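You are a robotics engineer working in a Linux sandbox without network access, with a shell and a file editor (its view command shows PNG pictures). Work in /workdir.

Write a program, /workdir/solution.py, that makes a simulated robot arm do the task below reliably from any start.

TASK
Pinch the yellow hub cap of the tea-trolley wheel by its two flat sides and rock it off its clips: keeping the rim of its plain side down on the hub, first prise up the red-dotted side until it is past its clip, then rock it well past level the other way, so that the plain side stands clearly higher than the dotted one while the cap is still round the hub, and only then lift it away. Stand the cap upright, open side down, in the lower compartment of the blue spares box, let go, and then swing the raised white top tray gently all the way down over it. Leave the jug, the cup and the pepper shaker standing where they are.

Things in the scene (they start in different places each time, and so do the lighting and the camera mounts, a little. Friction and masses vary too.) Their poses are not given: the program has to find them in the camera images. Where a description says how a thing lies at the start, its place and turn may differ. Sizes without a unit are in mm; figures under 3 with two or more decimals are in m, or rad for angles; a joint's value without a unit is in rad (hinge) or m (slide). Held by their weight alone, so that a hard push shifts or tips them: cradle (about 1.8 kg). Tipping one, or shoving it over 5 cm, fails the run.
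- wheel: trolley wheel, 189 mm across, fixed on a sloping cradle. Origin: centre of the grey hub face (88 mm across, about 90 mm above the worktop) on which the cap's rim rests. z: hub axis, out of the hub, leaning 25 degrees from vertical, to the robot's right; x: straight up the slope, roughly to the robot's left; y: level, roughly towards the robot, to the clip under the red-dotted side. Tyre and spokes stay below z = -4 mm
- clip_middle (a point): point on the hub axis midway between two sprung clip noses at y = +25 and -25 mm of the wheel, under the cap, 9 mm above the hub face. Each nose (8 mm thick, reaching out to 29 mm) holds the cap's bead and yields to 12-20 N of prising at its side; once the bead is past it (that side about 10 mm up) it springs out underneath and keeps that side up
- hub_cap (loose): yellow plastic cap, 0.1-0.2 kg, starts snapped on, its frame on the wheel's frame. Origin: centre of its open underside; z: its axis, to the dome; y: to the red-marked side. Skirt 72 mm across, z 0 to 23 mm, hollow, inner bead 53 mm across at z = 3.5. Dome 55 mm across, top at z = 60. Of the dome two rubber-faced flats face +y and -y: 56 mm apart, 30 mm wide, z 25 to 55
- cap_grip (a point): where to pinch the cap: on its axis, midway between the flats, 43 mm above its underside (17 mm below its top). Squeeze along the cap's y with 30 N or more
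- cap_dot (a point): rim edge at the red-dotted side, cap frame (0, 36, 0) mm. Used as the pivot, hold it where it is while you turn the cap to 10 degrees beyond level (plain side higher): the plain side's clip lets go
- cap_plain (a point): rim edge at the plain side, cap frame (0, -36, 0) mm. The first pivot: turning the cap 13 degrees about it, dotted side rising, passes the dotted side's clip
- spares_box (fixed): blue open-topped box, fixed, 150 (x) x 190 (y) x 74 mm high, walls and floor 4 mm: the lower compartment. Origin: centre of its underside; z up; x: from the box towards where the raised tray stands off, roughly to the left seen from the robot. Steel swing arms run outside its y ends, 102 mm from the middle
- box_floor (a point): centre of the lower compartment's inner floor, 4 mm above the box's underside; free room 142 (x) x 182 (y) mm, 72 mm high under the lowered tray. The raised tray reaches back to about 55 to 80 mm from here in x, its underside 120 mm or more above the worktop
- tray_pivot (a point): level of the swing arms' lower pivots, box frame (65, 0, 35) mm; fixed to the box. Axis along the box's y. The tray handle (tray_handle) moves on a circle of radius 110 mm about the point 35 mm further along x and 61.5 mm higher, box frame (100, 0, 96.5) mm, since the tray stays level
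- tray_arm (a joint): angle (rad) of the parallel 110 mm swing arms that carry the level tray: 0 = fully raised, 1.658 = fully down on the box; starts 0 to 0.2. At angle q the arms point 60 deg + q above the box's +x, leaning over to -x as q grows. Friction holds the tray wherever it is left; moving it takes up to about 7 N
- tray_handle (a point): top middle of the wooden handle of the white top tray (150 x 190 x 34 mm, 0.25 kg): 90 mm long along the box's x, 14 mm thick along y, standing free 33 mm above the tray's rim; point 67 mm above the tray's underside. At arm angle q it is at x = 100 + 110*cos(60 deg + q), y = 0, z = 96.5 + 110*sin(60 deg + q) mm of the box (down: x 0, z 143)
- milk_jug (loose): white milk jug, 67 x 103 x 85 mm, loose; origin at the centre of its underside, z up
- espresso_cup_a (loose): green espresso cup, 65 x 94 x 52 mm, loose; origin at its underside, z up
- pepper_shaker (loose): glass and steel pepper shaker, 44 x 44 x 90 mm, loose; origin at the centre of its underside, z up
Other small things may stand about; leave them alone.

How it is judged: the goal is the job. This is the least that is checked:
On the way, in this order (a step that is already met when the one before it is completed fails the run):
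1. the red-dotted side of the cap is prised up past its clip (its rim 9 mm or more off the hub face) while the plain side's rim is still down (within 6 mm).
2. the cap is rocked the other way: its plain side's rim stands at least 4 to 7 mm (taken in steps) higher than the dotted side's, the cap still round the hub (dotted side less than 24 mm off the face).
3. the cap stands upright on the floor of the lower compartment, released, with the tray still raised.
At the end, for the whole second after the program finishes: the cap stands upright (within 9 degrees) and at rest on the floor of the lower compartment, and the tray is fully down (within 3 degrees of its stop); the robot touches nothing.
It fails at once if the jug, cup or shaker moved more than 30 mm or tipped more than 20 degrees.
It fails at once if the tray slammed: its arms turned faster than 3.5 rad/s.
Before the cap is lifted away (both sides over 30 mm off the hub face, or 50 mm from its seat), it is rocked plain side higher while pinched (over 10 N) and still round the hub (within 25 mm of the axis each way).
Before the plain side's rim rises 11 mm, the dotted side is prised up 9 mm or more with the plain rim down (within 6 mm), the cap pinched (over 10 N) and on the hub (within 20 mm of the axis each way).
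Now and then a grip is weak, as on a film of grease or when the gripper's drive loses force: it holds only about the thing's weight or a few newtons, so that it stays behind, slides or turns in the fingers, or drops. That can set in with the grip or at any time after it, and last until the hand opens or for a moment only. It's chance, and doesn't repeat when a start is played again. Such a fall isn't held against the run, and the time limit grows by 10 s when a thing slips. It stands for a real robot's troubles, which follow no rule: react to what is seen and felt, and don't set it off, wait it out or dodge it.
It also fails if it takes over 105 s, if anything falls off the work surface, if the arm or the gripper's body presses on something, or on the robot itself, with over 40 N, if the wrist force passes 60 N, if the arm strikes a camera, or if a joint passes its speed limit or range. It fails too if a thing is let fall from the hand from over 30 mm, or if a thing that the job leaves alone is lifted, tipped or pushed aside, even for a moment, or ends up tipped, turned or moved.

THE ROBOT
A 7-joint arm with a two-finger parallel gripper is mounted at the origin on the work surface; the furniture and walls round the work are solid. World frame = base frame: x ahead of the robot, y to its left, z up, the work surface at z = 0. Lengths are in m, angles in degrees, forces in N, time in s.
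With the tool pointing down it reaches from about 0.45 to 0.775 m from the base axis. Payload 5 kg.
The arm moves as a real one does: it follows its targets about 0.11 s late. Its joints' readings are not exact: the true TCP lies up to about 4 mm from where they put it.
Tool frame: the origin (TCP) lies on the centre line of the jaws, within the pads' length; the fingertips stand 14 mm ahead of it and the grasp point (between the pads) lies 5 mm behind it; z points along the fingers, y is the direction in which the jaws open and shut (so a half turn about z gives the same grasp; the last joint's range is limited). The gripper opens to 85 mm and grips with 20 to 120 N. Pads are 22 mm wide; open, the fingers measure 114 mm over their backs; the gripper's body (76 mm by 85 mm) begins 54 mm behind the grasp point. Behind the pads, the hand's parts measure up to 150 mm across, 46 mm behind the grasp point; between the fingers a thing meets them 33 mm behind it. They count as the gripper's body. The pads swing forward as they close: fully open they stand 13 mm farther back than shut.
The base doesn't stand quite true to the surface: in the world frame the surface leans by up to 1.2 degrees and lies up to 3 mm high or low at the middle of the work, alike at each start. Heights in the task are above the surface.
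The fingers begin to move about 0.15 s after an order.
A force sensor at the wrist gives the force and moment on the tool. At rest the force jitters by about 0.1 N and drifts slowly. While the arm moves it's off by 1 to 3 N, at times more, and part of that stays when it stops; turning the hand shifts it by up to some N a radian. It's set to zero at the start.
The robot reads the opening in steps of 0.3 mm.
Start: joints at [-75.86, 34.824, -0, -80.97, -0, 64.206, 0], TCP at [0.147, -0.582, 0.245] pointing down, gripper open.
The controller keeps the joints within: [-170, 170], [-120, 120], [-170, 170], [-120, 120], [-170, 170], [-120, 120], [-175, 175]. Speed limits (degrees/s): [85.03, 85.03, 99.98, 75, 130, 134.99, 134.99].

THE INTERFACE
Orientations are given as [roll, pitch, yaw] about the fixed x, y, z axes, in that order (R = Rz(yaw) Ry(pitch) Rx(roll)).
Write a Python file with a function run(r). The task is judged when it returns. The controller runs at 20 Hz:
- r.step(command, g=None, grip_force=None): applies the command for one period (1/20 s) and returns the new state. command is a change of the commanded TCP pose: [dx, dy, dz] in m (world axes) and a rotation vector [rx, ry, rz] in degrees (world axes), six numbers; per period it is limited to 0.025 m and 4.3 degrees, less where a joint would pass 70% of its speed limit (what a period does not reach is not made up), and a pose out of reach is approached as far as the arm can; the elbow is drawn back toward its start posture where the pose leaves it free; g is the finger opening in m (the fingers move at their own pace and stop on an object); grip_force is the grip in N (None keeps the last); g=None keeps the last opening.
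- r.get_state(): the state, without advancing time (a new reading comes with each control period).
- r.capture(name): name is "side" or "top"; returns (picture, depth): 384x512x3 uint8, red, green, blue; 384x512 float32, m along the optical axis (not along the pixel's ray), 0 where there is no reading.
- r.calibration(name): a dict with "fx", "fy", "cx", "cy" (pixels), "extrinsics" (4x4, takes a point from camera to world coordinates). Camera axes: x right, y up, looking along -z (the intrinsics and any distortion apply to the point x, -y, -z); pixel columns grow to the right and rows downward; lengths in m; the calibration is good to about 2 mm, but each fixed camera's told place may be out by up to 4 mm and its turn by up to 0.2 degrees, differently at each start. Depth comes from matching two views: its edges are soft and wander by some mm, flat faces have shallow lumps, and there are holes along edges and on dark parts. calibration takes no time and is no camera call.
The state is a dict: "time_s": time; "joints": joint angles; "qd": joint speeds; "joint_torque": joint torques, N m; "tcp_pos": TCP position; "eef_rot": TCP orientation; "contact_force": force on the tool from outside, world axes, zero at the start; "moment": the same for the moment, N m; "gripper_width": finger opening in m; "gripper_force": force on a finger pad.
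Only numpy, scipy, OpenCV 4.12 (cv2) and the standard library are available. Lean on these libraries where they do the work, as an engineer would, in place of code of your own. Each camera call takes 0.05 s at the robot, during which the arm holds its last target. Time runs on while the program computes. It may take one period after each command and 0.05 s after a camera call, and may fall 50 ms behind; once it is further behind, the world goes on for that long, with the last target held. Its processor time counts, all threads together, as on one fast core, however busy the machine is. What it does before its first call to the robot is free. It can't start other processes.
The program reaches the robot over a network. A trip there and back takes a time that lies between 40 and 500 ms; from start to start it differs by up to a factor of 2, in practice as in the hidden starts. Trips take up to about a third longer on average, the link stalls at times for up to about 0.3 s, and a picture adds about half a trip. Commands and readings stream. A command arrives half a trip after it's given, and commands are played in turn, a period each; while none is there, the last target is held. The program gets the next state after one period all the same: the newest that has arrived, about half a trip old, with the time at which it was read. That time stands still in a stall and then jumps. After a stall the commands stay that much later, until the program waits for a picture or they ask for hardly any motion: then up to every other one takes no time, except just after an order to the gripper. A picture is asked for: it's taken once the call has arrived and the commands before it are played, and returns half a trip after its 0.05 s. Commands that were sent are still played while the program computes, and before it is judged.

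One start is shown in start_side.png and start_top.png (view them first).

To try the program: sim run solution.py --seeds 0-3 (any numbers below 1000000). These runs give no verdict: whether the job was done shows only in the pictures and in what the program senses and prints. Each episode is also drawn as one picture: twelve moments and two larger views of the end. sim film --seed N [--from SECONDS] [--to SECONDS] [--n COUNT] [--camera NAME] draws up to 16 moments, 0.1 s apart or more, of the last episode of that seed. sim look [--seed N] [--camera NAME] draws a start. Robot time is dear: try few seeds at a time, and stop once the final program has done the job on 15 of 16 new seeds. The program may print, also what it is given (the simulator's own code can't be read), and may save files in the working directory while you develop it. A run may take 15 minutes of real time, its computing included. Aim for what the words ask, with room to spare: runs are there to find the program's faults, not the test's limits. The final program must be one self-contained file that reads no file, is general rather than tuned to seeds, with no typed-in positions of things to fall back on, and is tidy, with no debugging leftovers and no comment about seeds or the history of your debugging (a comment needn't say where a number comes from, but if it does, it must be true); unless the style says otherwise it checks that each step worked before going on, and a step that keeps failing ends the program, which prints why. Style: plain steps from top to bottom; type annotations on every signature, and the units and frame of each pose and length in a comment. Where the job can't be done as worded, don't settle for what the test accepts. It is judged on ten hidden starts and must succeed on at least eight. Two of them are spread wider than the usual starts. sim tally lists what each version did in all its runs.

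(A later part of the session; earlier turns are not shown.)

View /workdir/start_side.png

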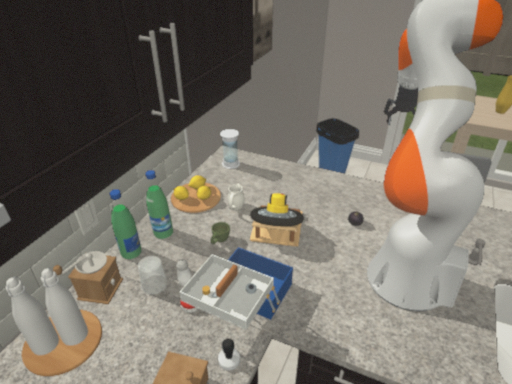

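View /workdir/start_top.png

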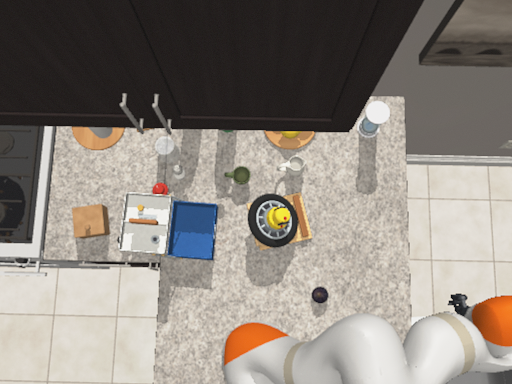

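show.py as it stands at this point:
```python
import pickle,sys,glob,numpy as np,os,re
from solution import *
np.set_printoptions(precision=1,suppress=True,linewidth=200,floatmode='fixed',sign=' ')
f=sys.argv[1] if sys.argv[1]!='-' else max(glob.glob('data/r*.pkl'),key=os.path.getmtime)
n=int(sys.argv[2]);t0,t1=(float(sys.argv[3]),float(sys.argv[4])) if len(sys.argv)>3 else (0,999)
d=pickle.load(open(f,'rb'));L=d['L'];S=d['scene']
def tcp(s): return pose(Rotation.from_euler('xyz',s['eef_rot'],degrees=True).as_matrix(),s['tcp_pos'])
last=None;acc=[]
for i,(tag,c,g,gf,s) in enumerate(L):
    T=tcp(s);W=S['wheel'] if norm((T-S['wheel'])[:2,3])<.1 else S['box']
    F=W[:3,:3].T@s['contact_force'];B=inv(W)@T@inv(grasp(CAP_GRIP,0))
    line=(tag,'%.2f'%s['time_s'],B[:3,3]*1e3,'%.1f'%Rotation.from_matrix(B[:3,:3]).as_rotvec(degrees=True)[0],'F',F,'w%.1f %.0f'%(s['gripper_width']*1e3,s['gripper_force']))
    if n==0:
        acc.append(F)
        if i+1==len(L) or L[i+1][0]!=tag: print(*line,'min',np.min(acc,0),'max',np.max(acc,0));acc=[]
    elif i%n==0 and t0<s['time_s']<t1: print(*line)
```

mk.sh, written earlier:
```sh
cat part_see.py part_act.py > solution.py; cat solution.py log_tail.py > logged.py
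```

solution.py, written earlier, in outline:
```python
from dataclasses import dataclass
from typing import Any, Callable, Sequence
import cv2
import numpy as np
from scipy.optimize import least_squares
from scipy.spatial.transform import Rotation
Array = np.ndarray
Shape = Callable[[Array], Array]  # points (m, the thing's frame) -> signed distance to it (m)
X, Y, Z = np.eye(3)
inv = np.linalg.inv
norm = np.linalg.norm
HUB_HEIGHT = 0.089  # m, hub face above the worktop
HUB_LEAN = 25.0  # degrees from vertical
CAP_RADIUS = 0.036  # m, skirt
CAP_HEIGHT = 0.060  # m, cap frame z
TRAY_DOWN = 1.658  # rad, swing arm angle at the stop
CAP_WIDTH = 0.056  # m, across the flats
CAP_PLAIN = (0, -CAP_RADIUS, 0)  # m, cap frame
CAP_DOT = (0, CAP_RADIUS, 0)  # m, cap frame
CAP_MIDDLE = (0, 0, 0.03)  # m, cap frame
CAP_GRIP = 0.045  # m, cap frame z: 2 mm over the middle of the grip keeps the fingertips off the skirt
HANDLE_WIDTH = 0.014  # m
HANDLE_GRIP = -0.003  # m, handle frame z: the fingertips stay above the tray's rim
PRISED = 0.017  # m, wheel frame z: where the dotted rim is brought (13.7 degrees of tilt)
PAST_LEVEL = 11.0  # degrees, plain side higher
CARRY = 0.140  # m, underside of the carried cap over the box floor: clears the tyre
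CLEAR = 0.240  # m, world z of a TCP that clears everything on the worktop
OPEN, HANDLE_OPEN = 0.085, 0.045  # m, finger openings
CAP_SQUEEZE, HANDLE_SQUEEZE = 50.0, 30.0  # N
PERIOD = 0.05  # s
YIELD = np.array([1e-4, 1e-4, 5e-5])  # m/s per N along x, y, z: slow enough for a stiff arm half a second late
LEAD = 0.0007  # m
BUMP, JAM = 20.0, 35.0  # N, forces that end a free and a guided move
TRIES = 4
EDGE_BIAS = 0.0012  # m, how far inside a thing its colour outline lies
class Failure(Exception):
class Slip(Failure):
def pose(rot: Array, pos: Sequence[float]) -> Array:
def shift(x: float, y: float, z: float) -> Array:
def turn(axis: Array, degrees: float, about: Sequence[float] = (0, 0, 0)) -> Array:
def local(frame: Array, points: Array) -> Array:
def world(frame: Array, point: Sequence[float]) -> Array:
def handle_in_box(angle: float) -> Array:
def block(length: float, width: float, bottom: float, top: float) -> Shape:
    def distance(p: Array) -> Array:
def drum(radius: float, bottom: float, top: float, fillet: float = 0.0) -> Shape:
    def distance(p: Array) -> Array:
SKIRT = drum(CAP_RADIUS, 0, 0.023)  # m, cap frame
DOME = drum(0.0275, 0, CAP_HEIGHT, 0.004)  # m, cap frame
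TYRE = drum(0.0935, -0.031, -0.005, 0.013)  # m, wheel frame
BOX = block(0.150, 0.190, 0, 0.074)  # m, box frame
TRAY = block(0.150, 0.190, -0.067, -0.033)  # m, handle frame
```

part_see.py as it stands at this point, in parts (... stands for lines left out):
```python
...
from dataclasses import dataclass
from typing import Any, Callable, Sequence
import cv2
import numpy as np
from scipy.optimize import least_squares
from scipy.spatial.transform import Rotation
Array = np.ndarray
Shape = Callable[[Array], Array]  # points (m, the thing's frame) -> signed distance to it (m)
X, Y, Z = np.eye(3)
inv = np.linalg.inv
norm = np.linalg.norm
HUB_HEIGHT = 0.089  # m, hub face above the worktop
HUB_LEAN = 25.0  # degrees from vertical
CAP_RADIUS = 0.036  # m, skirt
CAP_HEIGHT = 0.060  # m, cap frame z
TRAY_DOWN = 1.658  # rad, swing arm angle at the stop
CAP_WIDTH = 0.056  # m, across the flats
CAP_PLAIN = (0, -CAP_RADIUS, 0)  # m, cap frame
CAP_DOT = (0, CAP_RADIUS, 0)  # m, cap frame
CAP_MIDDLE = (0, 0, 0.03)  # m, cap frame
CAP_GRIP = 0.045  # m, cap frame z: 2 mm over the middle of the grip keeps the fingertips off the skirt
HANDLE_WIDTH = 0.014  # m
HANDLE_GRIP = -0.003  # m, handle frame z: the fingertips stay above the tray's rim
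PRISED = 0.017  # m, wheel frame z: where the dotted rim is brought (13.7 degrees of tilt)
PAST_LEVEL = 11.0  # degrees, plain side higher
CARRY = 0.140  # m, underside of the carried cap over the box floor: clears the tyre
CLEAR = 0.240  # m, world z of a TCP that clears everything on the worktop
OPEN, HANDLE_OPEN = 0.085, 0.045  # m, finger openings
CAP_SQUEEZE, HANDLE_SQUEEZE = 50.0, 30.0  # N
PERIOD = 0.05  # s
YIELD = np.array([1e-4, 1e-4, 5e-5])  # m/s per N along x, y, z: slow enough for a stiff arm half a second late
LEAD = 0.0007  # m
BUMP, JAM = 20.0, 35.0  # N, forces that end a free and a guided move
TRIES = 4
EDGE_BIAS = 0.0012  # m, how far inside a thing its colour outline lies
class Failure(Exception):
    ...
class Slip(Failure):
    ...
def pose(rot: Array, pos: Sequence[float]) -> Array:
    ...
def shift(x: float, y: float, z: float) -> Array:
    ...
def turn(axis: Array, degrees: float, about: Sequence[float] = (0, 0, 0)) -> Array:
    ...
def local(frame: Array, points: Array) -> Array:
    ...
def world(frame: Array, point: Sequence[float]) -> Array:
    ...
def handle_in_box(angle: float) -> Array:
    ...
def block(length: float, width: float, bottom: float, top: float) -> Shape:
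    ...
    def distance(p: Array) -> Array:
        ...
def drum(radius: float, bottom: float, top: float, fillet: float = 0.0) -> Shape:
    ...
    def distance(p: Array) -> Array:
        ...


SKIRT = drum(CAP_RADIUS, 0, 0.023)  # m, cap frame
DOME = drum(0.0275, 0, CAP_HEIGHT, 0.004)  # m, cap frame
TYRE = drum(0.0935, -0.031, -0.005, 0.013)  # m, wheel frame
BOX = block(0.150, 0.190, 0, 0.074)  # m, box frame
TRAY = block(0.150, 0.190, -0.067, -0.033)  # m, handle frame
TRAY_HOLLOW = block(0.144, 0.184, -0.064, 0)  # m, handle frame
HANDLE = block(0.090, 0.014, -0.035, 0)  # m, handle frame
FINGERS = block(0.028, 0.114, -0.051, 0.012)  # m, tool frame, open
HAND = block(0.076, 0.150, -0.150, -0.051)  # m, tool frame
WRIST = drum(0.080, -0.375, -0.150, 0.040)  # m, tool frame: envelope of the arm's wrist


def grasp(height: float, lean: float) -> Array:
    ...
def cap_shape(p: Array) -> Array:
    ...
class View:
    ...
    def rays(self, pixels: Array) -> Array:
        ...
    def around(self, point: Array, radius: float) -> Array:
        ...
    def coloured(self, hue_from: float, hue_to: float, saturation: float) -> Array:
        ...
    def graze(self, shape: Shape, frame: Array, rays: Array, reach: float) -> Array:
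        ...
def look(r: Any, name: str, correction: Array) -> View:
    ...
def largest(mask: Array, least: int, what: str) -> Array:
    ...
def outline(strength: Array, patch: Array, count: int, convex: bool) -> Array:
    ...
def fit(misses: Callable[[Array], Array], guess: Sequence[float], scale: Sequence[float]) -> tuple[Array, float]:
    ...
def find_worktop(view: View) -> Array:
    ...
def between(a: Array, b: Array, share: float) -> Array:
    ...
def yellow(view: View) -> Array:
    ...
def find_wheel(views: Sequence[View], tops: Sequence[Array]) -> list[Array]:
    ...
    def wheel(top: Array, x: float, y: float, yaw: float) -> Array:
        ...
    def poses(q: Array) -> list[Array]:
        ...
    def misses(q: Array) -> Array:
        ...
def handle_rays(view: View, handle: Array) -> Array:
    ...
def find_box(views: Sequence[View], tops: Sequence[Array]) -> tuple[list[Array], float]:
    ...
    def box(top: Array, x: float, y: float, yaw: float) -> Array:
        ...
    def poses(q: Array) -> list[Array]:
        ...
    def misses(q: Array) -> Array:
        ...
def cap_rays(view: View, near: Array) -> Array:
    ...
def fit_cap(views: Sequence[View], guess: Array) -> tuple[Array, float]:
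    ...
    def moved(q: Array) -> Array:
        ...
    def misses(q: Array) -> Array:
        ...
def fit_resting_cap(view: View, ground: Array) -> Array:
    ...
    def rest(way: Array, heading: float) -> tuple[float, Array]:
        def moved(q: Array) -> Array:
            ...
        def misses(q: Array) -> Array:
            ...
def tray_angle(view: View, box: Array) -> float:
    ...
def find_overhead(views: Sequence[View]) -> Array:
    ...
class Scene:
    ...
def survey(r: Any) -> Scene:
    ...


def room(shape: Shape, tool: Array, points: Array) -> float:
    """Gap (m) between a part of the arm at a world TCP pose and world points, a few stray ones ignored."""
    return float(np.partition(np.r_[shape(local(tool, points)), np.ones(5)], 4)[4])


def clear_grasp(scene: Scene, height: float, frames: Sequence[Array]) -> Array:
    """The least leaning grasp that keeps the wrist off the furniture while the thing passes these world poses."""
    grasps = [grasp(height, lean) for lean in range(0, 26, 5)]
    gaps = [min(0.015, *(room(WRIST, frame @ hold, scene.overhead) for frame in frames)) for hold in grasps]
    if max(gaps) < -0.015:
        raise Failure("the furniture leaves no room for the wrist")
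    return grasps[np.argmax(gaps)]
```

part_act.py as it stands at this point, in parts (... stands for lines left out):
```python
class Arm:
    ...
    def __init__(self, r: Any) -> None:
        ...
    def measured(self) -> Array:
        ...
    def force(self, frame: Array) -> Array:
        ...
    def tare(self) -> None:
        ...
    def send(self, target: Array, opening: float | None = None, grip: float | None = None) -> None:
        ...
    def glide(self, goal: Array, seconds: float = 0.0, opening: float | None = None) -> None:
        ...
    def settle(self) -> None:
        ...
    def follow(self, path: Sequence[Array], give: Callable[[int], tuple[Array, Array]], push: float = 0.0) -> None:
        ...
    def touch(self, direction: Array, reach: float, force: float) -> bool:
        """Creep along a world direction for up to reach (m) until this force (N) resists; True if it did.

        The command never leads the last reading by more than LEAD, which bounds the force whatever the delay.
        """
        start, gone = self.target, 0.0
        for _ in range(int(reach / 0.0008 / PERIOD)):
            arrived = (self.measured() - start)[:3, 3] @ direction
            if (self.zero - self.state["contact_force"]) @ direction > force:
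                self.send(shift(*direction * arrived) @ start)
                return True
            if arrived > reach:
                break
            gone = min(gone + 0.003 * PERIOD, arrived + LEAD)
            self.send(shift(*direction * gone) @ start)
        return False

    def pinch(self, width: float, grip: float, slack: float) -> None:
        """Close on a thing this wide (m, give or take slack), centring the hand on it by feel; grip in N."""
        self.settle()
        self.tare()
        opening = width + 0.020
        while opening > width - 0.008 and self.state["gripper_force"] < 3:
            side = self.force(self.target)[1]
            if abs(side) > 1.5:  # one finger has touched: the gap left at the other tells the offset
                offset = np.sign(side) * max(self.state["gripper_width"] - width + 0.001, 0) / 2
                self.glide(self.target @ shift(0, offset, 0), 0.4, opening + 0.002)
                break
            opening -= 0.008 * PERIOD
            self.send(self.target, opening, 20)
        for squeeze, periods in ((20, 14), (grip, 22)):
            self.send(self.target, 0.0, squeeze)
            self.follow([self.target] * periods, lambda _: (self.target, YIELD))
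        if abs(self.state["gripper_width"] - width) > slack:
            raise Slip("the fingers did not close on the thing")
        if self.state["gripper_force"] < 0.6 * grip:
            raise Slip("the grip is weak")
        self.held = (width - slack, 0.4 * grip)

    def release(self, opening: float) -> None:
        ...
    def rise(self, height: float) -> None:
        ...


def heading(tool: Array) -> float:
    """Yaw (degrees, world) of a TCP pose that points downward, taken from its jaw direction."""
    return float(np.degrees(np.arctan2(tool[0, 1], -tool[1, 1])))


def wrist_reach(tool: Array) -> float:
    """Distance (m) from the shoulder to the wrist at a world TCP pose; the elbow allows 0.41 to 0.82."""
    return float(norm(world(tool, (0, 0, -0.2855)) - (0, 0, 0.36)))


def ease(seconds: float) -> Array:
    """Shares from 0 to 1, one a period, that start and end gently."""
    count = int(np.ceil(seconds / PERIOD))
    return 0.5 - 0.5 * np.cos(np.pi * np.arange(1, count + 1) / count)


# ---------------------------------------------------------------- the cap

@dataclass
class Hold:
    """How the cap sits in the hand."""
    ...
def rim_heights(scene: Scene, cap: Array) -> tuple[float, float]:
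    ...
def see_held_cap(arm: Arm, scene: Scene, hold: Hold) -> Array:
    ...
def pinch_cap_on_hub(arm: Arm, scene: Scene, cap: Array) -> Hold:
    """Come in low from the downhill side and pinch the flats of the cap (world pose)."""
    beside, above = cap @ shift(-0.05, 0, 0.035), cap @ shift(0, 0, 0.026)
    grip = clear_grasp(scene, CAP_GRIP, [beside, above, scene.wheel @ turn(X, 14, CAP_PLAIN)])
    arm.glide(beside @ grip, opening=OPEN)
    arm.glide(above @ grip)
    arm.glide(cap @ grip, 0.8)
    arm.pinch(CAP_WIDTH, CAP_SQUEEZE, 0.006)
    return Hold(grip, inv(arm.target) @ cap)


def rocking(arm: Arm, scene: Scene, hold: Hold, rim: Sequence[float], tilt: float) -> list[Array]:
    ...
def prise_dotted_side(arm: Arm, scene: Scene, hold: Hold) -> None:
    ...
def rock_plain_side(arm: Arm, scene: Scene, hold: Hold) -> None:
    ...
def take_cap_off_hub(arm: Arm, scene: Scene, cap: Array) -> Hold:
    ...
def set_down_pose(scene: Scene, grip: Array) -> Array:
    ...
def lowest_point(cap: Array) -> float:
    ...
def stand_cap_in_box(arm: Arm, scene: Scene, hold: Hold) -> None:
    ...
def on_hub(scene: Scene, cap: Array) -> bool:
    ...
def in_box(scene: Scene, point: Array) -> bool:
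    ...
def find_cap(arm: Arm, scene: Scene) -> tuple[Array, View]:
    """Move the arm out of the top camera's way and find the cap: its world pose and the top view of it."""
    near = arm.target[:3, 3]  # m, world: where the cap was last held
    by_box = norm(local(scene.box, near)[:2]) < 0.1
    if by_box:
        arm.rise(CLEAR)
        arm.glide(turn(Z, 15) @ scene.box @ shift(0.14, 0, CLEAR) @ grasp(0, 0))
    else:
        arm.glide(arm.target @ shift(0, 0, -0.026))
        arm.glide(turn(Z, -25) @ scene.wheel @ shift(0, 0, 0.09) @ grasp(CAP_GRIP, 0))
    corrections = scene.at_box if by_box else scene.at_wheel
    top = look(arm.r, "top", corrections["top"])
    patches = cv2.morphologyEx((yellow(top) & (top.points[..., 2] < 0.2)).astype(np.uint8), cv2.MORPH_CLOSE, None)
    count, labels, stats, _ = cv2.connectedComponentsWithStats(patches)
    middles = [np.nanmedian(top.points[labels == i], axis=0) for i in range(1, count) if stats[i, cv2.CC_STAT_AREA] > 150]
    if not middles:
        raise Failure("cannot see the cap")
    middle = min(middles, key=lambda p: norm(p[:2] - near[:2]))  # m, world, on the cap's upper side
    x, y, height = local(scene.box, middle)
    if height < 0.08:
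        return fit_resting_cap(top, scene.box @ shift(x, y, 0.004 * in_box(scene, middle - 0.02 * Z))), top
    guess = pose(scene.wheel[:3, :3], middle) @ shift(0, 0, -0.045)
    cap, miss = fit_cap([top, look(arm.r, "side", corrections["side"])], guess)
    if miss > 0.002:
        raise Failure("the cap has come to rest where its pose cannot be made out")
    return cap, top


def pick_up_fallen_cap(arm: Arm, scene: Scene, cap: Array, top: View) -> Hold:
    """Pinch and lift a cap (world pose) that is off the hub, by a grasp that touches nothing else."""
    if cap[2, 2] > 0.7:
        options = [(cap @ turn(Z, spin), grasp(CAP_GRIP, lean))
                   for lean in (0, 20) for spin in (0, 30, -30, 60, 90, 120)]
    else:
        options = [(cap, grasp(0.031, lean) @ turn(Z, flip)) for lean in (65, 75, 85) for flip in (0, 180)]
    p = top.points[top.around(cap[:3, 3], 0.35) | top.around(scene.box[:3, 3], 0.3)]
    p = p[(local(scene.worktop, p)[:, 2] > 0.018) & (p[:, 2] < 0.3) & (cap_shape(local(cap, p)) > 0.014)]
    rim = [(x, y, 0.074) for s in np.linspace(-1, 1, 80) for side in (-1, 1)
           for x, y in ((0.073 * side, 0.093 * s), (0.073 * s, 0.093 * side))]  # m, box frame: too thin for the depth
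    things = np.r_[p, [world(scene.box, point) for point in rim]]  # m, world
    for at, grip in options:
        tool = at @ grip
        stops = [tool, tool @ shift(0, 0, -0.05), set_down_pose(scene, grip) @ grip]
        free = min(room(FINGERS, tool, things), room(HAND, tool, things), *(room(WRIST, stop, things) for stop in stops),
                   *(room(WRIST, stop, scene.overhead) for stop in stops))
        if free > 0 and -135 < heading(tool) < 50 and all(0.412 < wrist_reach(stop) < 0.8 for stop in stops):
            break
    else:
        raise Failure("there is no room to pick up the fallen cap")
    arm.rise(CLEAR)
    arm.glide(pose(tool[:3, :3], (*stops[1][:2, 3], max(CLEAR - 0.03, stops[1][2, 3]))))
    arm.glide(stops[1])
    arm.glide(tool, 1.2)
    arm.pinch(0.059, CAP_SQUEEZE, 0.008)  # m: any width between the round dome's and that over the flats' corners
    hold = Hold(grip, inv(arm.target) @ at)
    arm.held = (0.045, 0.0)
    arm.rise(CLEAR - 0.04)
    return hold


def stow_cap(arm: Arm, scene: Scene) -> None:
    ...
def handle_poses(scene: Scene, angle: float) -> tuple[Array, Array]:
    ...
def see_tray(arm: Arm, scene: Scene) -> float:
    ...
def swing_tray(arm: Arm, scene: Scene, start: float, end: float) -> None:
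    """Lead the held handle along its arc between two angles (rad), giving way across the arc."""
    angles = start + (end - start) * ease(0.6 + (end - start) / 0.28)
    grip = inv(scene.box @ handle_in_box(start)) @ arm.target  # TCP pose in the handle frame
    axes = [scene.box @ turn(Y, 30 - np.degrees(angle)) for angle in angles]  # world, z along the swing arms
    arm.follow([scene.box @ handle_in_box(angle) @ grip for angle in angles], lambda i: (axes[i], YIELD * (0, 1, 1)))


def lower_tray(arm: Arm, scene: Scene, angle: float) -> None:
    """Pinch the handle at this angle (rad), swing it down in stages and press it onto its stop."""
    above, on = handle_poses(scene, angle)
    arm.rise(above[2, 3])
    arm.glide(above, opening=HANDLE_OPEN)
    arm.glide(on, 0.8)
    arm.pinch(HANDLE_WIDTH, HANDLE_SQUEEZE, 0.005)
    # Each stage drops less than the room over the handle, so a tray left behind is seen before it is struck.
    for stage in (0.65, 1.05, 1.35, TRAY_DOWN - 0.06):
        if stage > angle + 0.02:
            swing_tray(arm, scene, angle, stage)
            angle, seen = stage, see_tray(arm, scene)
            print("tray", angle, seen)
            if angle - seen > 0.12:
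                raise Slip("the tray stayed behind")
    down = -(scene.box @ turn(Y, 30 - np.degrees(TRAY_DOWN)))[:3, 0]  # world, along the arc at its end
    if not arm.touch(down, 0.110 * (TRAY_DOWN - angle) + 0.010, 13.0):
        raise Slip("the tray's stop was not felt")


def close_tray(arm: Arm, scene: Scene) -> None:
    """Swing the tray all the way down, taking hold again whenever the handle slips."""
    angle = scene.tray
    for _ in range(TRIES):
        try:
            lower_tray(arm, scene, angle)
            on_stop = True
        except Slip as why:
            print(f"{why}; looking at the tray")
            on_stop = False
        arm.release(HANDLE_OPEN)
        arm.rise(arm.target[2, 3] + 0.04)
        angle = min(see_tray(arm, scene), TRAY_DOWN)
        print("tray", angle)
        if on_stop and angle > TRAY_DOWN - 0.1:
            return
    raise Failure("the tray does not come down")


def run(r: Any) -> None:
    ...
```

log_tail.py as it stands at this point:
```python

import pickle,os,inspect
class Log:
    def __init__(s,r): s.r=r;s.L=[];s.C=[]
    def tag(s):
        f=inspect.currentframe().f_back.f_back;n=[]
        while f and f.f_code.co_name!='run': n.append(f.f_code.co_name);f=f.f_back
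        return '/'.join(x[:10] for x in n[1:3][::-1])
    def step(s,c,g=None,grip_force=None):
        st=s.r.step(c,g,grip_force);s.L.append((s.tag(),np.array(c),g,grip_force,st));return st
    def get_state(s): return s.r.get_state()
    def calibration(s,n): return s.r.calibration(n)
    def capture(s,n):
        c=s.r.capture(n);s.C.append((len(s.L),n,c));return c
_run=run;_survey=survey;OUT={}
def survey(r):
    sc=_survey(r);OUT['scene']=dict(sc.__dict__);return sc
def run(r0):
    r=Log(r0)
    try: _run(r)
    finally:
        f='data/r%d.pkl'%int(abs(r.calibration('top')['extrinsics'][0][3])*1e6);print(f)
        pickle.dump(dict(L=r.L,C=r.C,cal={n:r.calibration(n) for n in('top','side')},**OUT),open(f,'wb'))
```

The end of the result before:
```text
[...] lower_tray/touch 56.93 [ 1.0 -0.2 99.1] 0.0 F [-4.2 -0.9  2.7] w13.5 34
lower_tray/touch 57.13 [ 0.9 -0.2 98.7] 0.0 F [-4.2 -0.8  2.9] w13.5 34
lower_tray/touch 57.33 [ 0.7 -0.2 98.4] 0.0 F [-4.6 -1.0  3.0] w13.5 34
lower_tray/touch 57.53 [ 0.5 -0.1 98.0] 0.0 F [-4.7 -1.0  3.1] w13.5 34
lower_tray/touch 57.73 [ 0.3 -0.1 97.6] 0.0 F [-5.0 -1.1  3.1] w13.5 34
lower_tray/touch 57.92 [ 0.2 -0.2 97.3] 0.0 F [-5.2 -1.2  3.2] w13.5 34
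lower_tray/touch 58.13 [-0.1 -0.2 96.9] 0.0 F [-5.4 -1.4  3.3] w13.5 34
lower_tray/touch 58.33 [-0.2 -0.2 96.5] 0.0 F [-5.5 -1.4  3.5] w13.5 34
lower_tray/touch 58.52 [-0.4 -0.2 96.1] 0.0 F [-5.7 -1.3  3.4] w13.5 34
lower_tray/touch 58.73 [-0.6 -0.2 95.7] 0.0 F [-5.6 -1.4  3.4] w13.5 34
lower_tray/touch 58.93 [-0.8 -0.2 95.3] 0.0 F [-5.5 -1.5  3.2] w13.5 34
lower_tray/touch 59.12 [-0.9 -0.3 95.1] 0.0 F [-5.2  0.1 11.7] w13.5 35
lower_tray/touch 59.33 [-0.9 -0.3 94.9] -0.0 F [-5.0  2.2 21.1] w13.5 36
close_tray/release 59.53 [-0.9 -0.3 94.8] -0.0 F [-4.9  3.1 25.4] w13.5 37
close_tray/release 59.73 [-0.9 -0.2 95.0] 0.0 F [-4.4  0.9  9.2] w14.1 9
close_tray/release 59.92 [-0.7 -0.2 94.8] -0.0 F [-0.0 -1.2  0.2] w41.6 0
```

```bash
cd /workdir; python3 - <<'E'
s=open('part_see.py').read()
s=s.replace("TRIES = 4","TRIES = 5").replace("0.144, 0.184, -0.064, 0)","0.144, 0.184, -0.062, 0)")
open('part_see.py','w').write(s)
s=open('part_act.py').read()
s=s.replace("gone = min(gone + 0.003 * PERIOD, arrived + LEAD)","gone = np.clip(arrived + LEAD, gone, gone + 0.003 * PERIOD)")
s=s.replace("- width + 0.001, 0) / 2","- width + 0.0005, 0) / 2")
s=s.replace('''    else:
        arm.glide(arm.target @ shift(0, 0, -0.026))
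        arm.glide(turn(Z, -25) @ scene.wheel @ shift(0, 0, 0.09) @ grasp(CAP_GRIP, 0))
''','''    elif norm(local(scene.wheel, near) - CAP_GRIP * Z) < 0.04:
        arm.glide(shift(*0.026 * scene.wheel[:3, 2]) @ arm.target)
        arm.glide(turn(Z, -28) @ arm.target)
    else:
        arm.rise(CLEAR - 0.04)
        arm.glide(turn(Z, -28) @ scene.wheel @ shift(0, 0, 0.09) @ grasp(CAP_GRIP, 15))
''')
s=s.replace('''def lower_tray(arm: Arm, scene: Scene, angle: float) -> None:
    """Pinch the handle at this angle (rad), swing it down in stages and press it onto its stop."""''','''def lower_tray(arm: Arm, scene: Scene, angle: float, doubt: float) -> None:
    """Pinch the handle at this angle (rad, give or take doubt), swing it down in stages and press it onto its stop."""''')
s=s.replace("TRAY_DOWN - 0.06):","TRAY_DOWN - doubt):").replace("0.110 * (TRAY_DOWN - angle) + 0.010","0.110 * (TRAY_DOWN - angle + doubt) + 0.003")
s=s.replace("    angle = scene.tray\n","    angle, doubt = scene.tray, 0.07  # rad\n").replace("lower_tray(arm, scene, angle)\n","lower_tray(arm, scene, angle, doubt)\n")
s=s.replace("angle = min(see_tray(arm, scene), TRAY_DOWN)","angle, doubt = min(see_tray(arm, scene), TRAY_DOWN), 0.10")
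open('part_act.py','w').write(s)
E
sh mk.sh; cat > t7.py <<'E'
import pickle,inspect,solution as S
from solution import *
d=pickle.load(open('data/r231613.pkl','rb'));base=d['scene'];s0=d['L'][0][4]
class Fake:
    def __init__(s,sc): s.s=dict(s0);s.T=pose(Rotation.from_euler('xyz',s0['eef_rot'],degrees=True).as_matrix(),s0['tcp_pos']);s.sc=sc;s.m={};s.n=0
    def get_state(s): return s.s
    def step(s,c,g=None,f=None):
        s.T=pose(Rotation.from_rotvec(c[3:],degrees=True).as_matrix()@s.T[:3,:3],s.T[:3,3]+c[:3]);s.n+=1
        s.s=dict(s.s,tcp_pos=s.T[:3,3],eef_rot=Rotation.from_matrix(s.T[:3,:3]).as_euler('xyz',degrees=True),time_s=s.n*.05,gripper_width=g or s.s['gripper_width'])
        if s.n%3==0:
            fr=inspect.currentframe()
            while fr.f_code.co_name in('step','send','glide','follow','rise','touch','settle','release'):fr=fr.f_back
            k=fr.f_code.co_name[:9];a=s.m.get(k,(1,1));s.m[k]=(min(a[0],room(WRIST,s.T,s.sc.overhead)),min(a[1],wrist_reach(s.T)))
        return s.s
class Stop(Exception):pass
def nolook(*a): raise Stop
S.look=nolook;S.print=lambda *a:None
Arm.pinch=lambda *a:None;Arm.touch=lambda *a:True
S.see_held_cap=lambda arm,sc,h:arm.target@h.seen
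S.see_tray=lambda *a:1.658
for w,b in(((.54,-.05,20),(.5,.2,-12)),((.56,-.03,25),(.53,.22,0)),((.56,-.15,25),(.53,.05,-12)),((.55,-.1,-5),(.39,.16,5)),((.41,-.15,-22),(.39,.2,-15)),((.42,-.12,-20),(.42,.1,15)),((.4,-.33,-25),(.43,.03,0))):
    sc=Scene(**dict(base,wheel=shift(w[0],w[1],.089)@turn(Z,90+w[2])@turn(Y,-25),box=shift(b[0],b[1],0)@turn(Z,90+b[2])));f=Fake(sc);arm=Arm(f)
    def fc():
        try: find_cap(arm,sc)
        except Stop: pass
    h=pinch_cap_on_hub(arm,sc,sc.wheel);prise_dotted_side(arm,sc,h);fc()
    h=take_cap_off_hub(arm,sc,sc.wheel);stand_cap_in_box(arm,sc,h);fc();close_tray(arm,sc)
    print(w,b,round(np.degrees(np.arccos(-h.grasp[2,2]))),' '.join('%s %.0f/%.0f'%(k,v[0]*1e3,v[1]*1e3) for k,v in f.m.items()))
E
python3 t7.py
```

```text
(0.54, -0.05, 20) (0.5, 0.2, -12) 20 pinch_cap 28/625 prise_dot 33/667 find_cap 23/488 rock_plai 26/630 take_cap_ 64/630 stand_cap 62/488 lower_tra 19/595 swing_tra 32/507 close_tra 76/508
(0.56, -0.03, 25) (0.53, 0.22, 0) 25 pinch_cap 35/625 prise_dot 52/705 find_cap 10/538 rock_plai 41/671 take_cap_ 49/671 stand_cap 27/535 lower_tra 10/594 swing_tra 24/542 close_tra 35/542
(0.56, -0.15, 25) (0.53, 0.05, -12) 10 pinch_cap 40/625 prise_dot 36/710 find_cap 7/518 rock_plai 35/680 take_cap_ 74/680 stand_cap 41/518 lower_tra 3/560 swing_tra 24/515 close_tra 52/516
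(0.55, -0.1, -5) (0.39, 0.16, 5) 10 pinch_cap 77/603 prise_dot 35/603 find_cap 29/436 rock_plai 35/552 take_cap_ 123/551 stand_cap 55/436 lower_tra 150/501 swing_tra 147/428 close_tra 151/428
(0.41, -0.15, -22) (0.39, 0.2, -15) 0 pinch_cap 230/454 prise_dot 163/454 find_cap 128/441 rock_plai 163/400 take_cap_ 271/399 stand_cap 110/405 lower_tra 106/562 swing_tra 110/446 close_tra 145/447
(0.42, -0.12, -20) (0.42, 0.1, 15) 0 pinch_cap 210/449 prise_dot 138/449 find_cap 120/445 rock_plai 138/394 take_cap_ 255/394 stand_cap 109/399 lower_tra 147/467 swing_tra 136/437 close_tra 138/437
(0.4, -0.33, -25) (0.43, 0.03, 0) 0 pinch_cap 306/569 prise_dot 279/569 find_cap 111/444 rock_plai 279/521 take_cap_ 330/522 stand_cap 104/444 lower_tra 102/480 swing_tra 108/437 close_tra 126/437
```

```bash
cd /workdir; python3 - <<'E'
s=open('part_see.py').read()
s=s.replace('''def clear_grasp(''','''def wrist_reach(tool: Array) -> float:
    """Distance (m) from the shoulder to the wrist at a world TCP pose."""
    return float(norm(world(tool, (0, 0, -0.2855)) - (0, 0, 0.36)))


def wrist_room(scene: Scene, tool: Array) -> float:
    """How far (m) the wrist is from the furniture and from the ends of its reach at a world TCP pose."""
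    return min(room(WRIST, tool, scene.overhead), wrist_reach(tool) - 0.41, 0.80 - wrist_reach(tool))


def clear_grasp(''').replace("*(room(WRIST, frame @ hold, scene.overhead) for","*(wrist_room(scene, frame @ hold) for")
s=s.replace("keeps the wrist off the furniture while","leaves the wrist room while").replace("the furniture leaves no room for the wrist","there is no room for the wrist")
open('part_see.py','w').write(s)
s=open('part_act.py').read()
a=s.index('def wrist_reach');b=s.index('def ease');s=s[:a]+s[b:]
s=s.replace('''    grip = clear_grasp(scene, CAP_GRIP, [beside, above, scene.wheel @ turn(X, 14, CAP_PLAIN)])
''','''    prised = scene.wheel @ turn(X, 14, CAP_PLAIN)
    grip = clear_grasp(scene, CAP_GRIP, [beside, above, prised, prised @ turn(X, -14 - PAST_LEVEL, CAP_DOT)])
''').replace("shift(0.14, 0, CLEAR)","shift(0.14, 0.02, CLEAR)")
s=s.replace('''        free = min(room(FINGERS, tool, things), room(HAND, tool, things), *(room(WRIST, stop, things) for stop in stops),
                   *(room(WRIST, stop, scene.overhead) for stop in stops))
        if free > 0 and -135 < heading(tool) < 50 and all(0.412 < wrist_reach(stop) < 0.8 for stop in stops):
''','''        gaps = [room(FINGERS, tool, things), room(HAND, tool, things)]
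        gaps += [min(room(WRIST, stop, things), wrist_room(scene, stop)) for stop in stops]
        if min(gaps) > 0 and -135 < heading(tool) < 50:
''')
open('part_act.py','w').write(s)
s=open('log_tail.py').read()
s=s.replace('''        st=s.r.step(c,g,grip_force);''','''        t=s.tag();s.n[t]=s.n.get(t,0)+1
        if g is not None and g>.04: s.open=False
        for tag,n,w,spoof in INJECT:
            if tag==t and s.n[t]==n: g=w;s.open=spoof;print('inject',tag,n)
        st=s.r.step(c,g,grip_force)
        if s.open: st=dict(st,gripper_force=30,gripper_width=s.L[-1][4]['gripper_width'])
        ''').replace("s.C=[]","s.C=[];s.n={};s.open=False").replace("import pickle,os,inspect","import pickle,os,inspect\nINJECT=[]")
open('log_tail.py','w').write(s)
E
sh mk.sh; python3 t7.py; sed "s|^INJECT=.*|INJECT=[('rock_plain/follow',62,.075,False),('swing_tray/follow',60,.022,True)]|" logged.py > inj.py; sim run inj.py --seeds 4;  python3 show.py - 0
```

```text
(0.54, -0.05, 20) (0.5, 0.2, -12) 20 pinch_cap 28/625 prise_dot 33/667 find_cap 23/488 rock_plai 26/630 take_cap_ 64/630 stand_cap 62/488 lower_tra 19/595 swing_tra 32/507 close_tra 75/507
(0.56, -0.03, 25) (0.53, 0.22, 0) 25 pinch_cap 35/625 prise_dot 52/705 find_cap 16/538 rock_plai 41/671 take_cap_ 49/671 stand_cap 27/535 lower_tra 10/594 swing_tra 24/542 close_tra 36/543
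(0.56, -0.15, 25) (0.53, 0.05, -12) 10 pinch_cap 40/625 prise_dot 36/710 find_cap 19/518 rock_plai 35/680 take_cap_ 74/680 stand_cap 41/518 lower_tra 13/560 swing_tra 24/515 close_tra 52/516
(0.55, -0.1, -5) (0.39, 0.16, 5) 10 pinch_cap 77/603 prise_dot 35/603 find_cap 29/436 rock_plai 35/552 take_cap_ 123/551 stand_cap 55/436 lower_tra 150/493 swing_tra 147/428 close_tra 152/429
(0.41, -0.15, -22) (0.39, 0.2, -15) 20 pinch_cap 281/483 prise_dot 247/483 find_cap 138/417 rock_plai 247/434 take_cap_ 309/434 stand_cap 107/416 lower_tra 105/555 swing_tra 110/446 close_tra 144/446
(0.42, -0.12, -20) (0.42, 0.1, 15) 20 pinch_cap 262/475 prise_dot 221/476 find_cap 96/454 rock_plai 221/425 take_cap_ 291/425 stand_cap 82/431 lower_tra 147/460 swing_tra 136/437 close_tra 138/437
(0.4, -0.33, -25) (0.43, 0.03, 0) 0 pinch_cap 306/569 prise_dot 279/569 find_cap 111/444 rock_plai 279/521 take_cap_ 330/522 stand_cap 104/444 lower_tra 102/472 swing_tra 108/437 close_tra 126/437
seed 4: ran (55.96 s, 0.65 s of it while the program computed)
  peaks (forces smoothed over 0.04 s; joint_speed as a share of its limit): {'wrist_N': 11.88, 'joint_speed': 0.7}
  printed:
    prised: plain rim 2 mm, dotted rim 16 mm off the hub
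    inject rock_plain/follow 62
    the grip gave way; looking for the cap
    cap [-0.983  0.051 -0.174 -0.436  0.074  0.039] [-0.939 -0.24   0.246 -0.217 -0.043  0.046]
    set down: floor felt at -2.7 mm, sag -5.3 mm lean 75
    cap [ 0.177 -0.969 -0.174 -0.012  0.031  0.043] [ 0.338 -0.874 -0.349  0.164  0.04  -0.127]
    stopped: there is no room to pick up the fallen cap
    data/r233375.pkl
seed 4 drawn, picture: /workdir/pics/film_14_4.png
1 run
pinch_cap_/glide 4.72 [-0.0 -0.0 18.9] -0.0 F [ 0.1 -0.1 -0.3] w85.0 0 min [-1.3 -1.2 -1.2] max [ 2.3  1.2  1.3]
pinch/settle 5.28 [ 0.0  0.1  0.1] 0.0 F [ 0.3  0.3 -0.5] w85.0 0 min [ 0.2  0.0 -1.1] max [ 1.1  0.8  0.3]
pinch_cap_/pinch 7.91 [-0.0 -0.0  0.0] -0.0 F [ 0.4 -1.3  0.5] w59.4 1 min [ 0.1 -1.3 -0.6] max [ 0.4  0.4  0.5]
pinch/glide 8.31 [-0.1 -0.6  0.3] -0.1 F [ 1.9 -7.6  5.1] w56.3 4 min [ 0.5 -7.6  0.9] max [ 2.1 -1.0  5.1]
pinch_cap_/pinch 8.38 [-0.1 -0.7  0.3] -0.1 F [ 2.9 -4.8  9.4] w56.0 12 min [ 2.9 -4.8  9.4] max [ 2.9 -4.8  9.4]
pinch/follow 9.07 [-0.1 -2.0  0.1] 0.0 F [-0.8  1.9  3.7] w55.7 20 min [-0.8 -4.3 -0.5] max [  2.9   3.3  17.6]
pinch_cap_/pinch 9.12 [-0.1 -2.0  0.2] -0.0 F [-0.7  1.7  3.7] w55.7 20 min [-0.7  1.7  3.7] max [-0.7  1.7  3.7]
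pinch/follow 10.22 [-0.1 -2.0  0.4] -0.0 F [-0.3 -0.1  0.1] w55.1 52 min [-0.7 -0.3  0.1] max [ 0.1  2.0  8.5]
prise_dott/follow 14.72 [ 0.5 -2.1  8.6] 13.4 F [ 1.8  0.9  4.9] w55.1 53 min [-0.4 -0.7 -0.6] max [ 2.7  5.5  7.6]
rock_plain/follow 18.67 [ 0.5 -3.2 20.8] -5.9 F [ 0.4  0.8 -0.6] w60.0 0 min [-1.2 -4.5 -5.4] max [ 1.6  0.9  4.9]
stow_cap/release 19.17 [ 0.5 -3.1 22.2] -8.1 F [ 0.2  0.4 -0.4] w84.7 0 min [ 0.1  0.4 -0.7] max [ 0.3  0.8 -0.3]
find_cap/glide 20.96 [-391.9  164.9  134.5] -16.8 F [ 0.8  0.8 -0.8] w85.0 0 min [-0.5 -1.1 -1.5] max [ 2.2  1.0  0.7]
rise/glide 22.26 [-417.1  195.2  172.7] -17.8 F [ 1.7 -0.3 -1.1] w85.0 0 min [ 1.1 -0.5 -2.0] max [ 2.0  0.6 -0.4]
pick_up_fa/glide 25.67 [-459.3   81.2    1.8] -1.5 F [ 0.0 -0.0 -0.8] w85.0 0 min [-0.8 -1.3 -2.4] max [ 2.4  2.7  1.5]
pinch/settle 27.17 [-455.0   81.0   -7.4] -1.5 F [ 0.2  0.1 -0.2] w85.0 0 min [ 0.0 -0.0 -0.7] max [ 0.3  0.6 -0.1]
settle/glide 27.51 [-455.0   81.0   -7.5] -1.5 F [ 0.4  0.4 -0.3] w85.0 0 min [ 0.2  0.1 -0.3] max [ 0.4  0.4 -0.1]
pinch/settle 27.92 [-458.0   75.6   -8.8] -0.7 F [ 0.1  0.1 -0.2] w85.0 0 min [-0.2 -0.4 -0.3] max [ 0.4  1.2  0.1]
pick_up_fa/pinch 29.22 [-458.2   75.6   -8.7] -0.7 F [-1.5  1.5  5.6] w72.0 7 min [-1.5  0.2 -0.3] max [ 0.2  1.5  5.6]
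pinch/follow 29.92 [-458.1   75.5   -8.5] -0.7 F [-0.2 -0.3  3.7] w62.0 20 min [-2.2 -0.3 -0.4] max [  0.4   1.8  11.4]
pick_up_fa/pinch 29.97 [-458.1   75.5   -8.4] -0.7 F [-0.2 -0.4  3.5] w62.0 20 min [-0.2 -0.4  3.5] max [-0.2 -0.4  3.5]
pinch/follow 31.06 [-458.0   75.4   -7.8] -0.7 F [ 0.2 -0.5  7.8] w60.0 49 min [-1.5 -0.6  3.3] max [  0.2   0.9  12.1]
rise/glide 32.22 [-455.7   76.8  133.7] -0.7 F [ 0.1  0.3 -1.0] w59.7 54 min [-0.3 -1.2 -3.5] max [ 1.4  1.2  7.5]
stand_cap_/glide 41.06 [ 48.0   0.3  58.7] 68.9 F [ 0.7 -1.9 -2.2] w59.7 53 min [-3.3 -5.0 -3.7] max [ 3.3  1.0  0.7]
stand_cap_/settle 41.51 [ 47.5   0.1  33.4] -68.9 F [ 0.5 -2.4 -1.6] w59.7 53 min [ 0.1 -2.9 -2.3] max [ 1.2 -1.8 -1.6]
stand_cap_/touch 47.51 [47.5 -0.0 23.5] 68.9 F [ 1.0 -2.5  1.8] w59.7 52 min [ 0.3 -2.7 -1.6] max [ 1.0 -2.0  1.8]
stand_cap_/release 48.11 [47.4 -0.0 23.5] -68.9 F [ 0.4 -2.3  0.2] w84.1 0 min [ 0.4 -3.1 -0.0] max [ 1.3 -1.9  3.1]
rise/glide 49.31 [  49.9    1.1  175.3] 68.9 F [ 0.0 -2.0  0.5] w85.0 0 min [-0.8 -3.5 -2.1] max [ 1.5 -1.4  0.8]
find_cap/glide 53.96 [ 230.0   47.3  199.6] -7.8 F [-0.2 -0.6 -0.2] w85.0 0 min [-1.1 -3.3 -1.3] max [ 1.1 -0.0  2.0]
```

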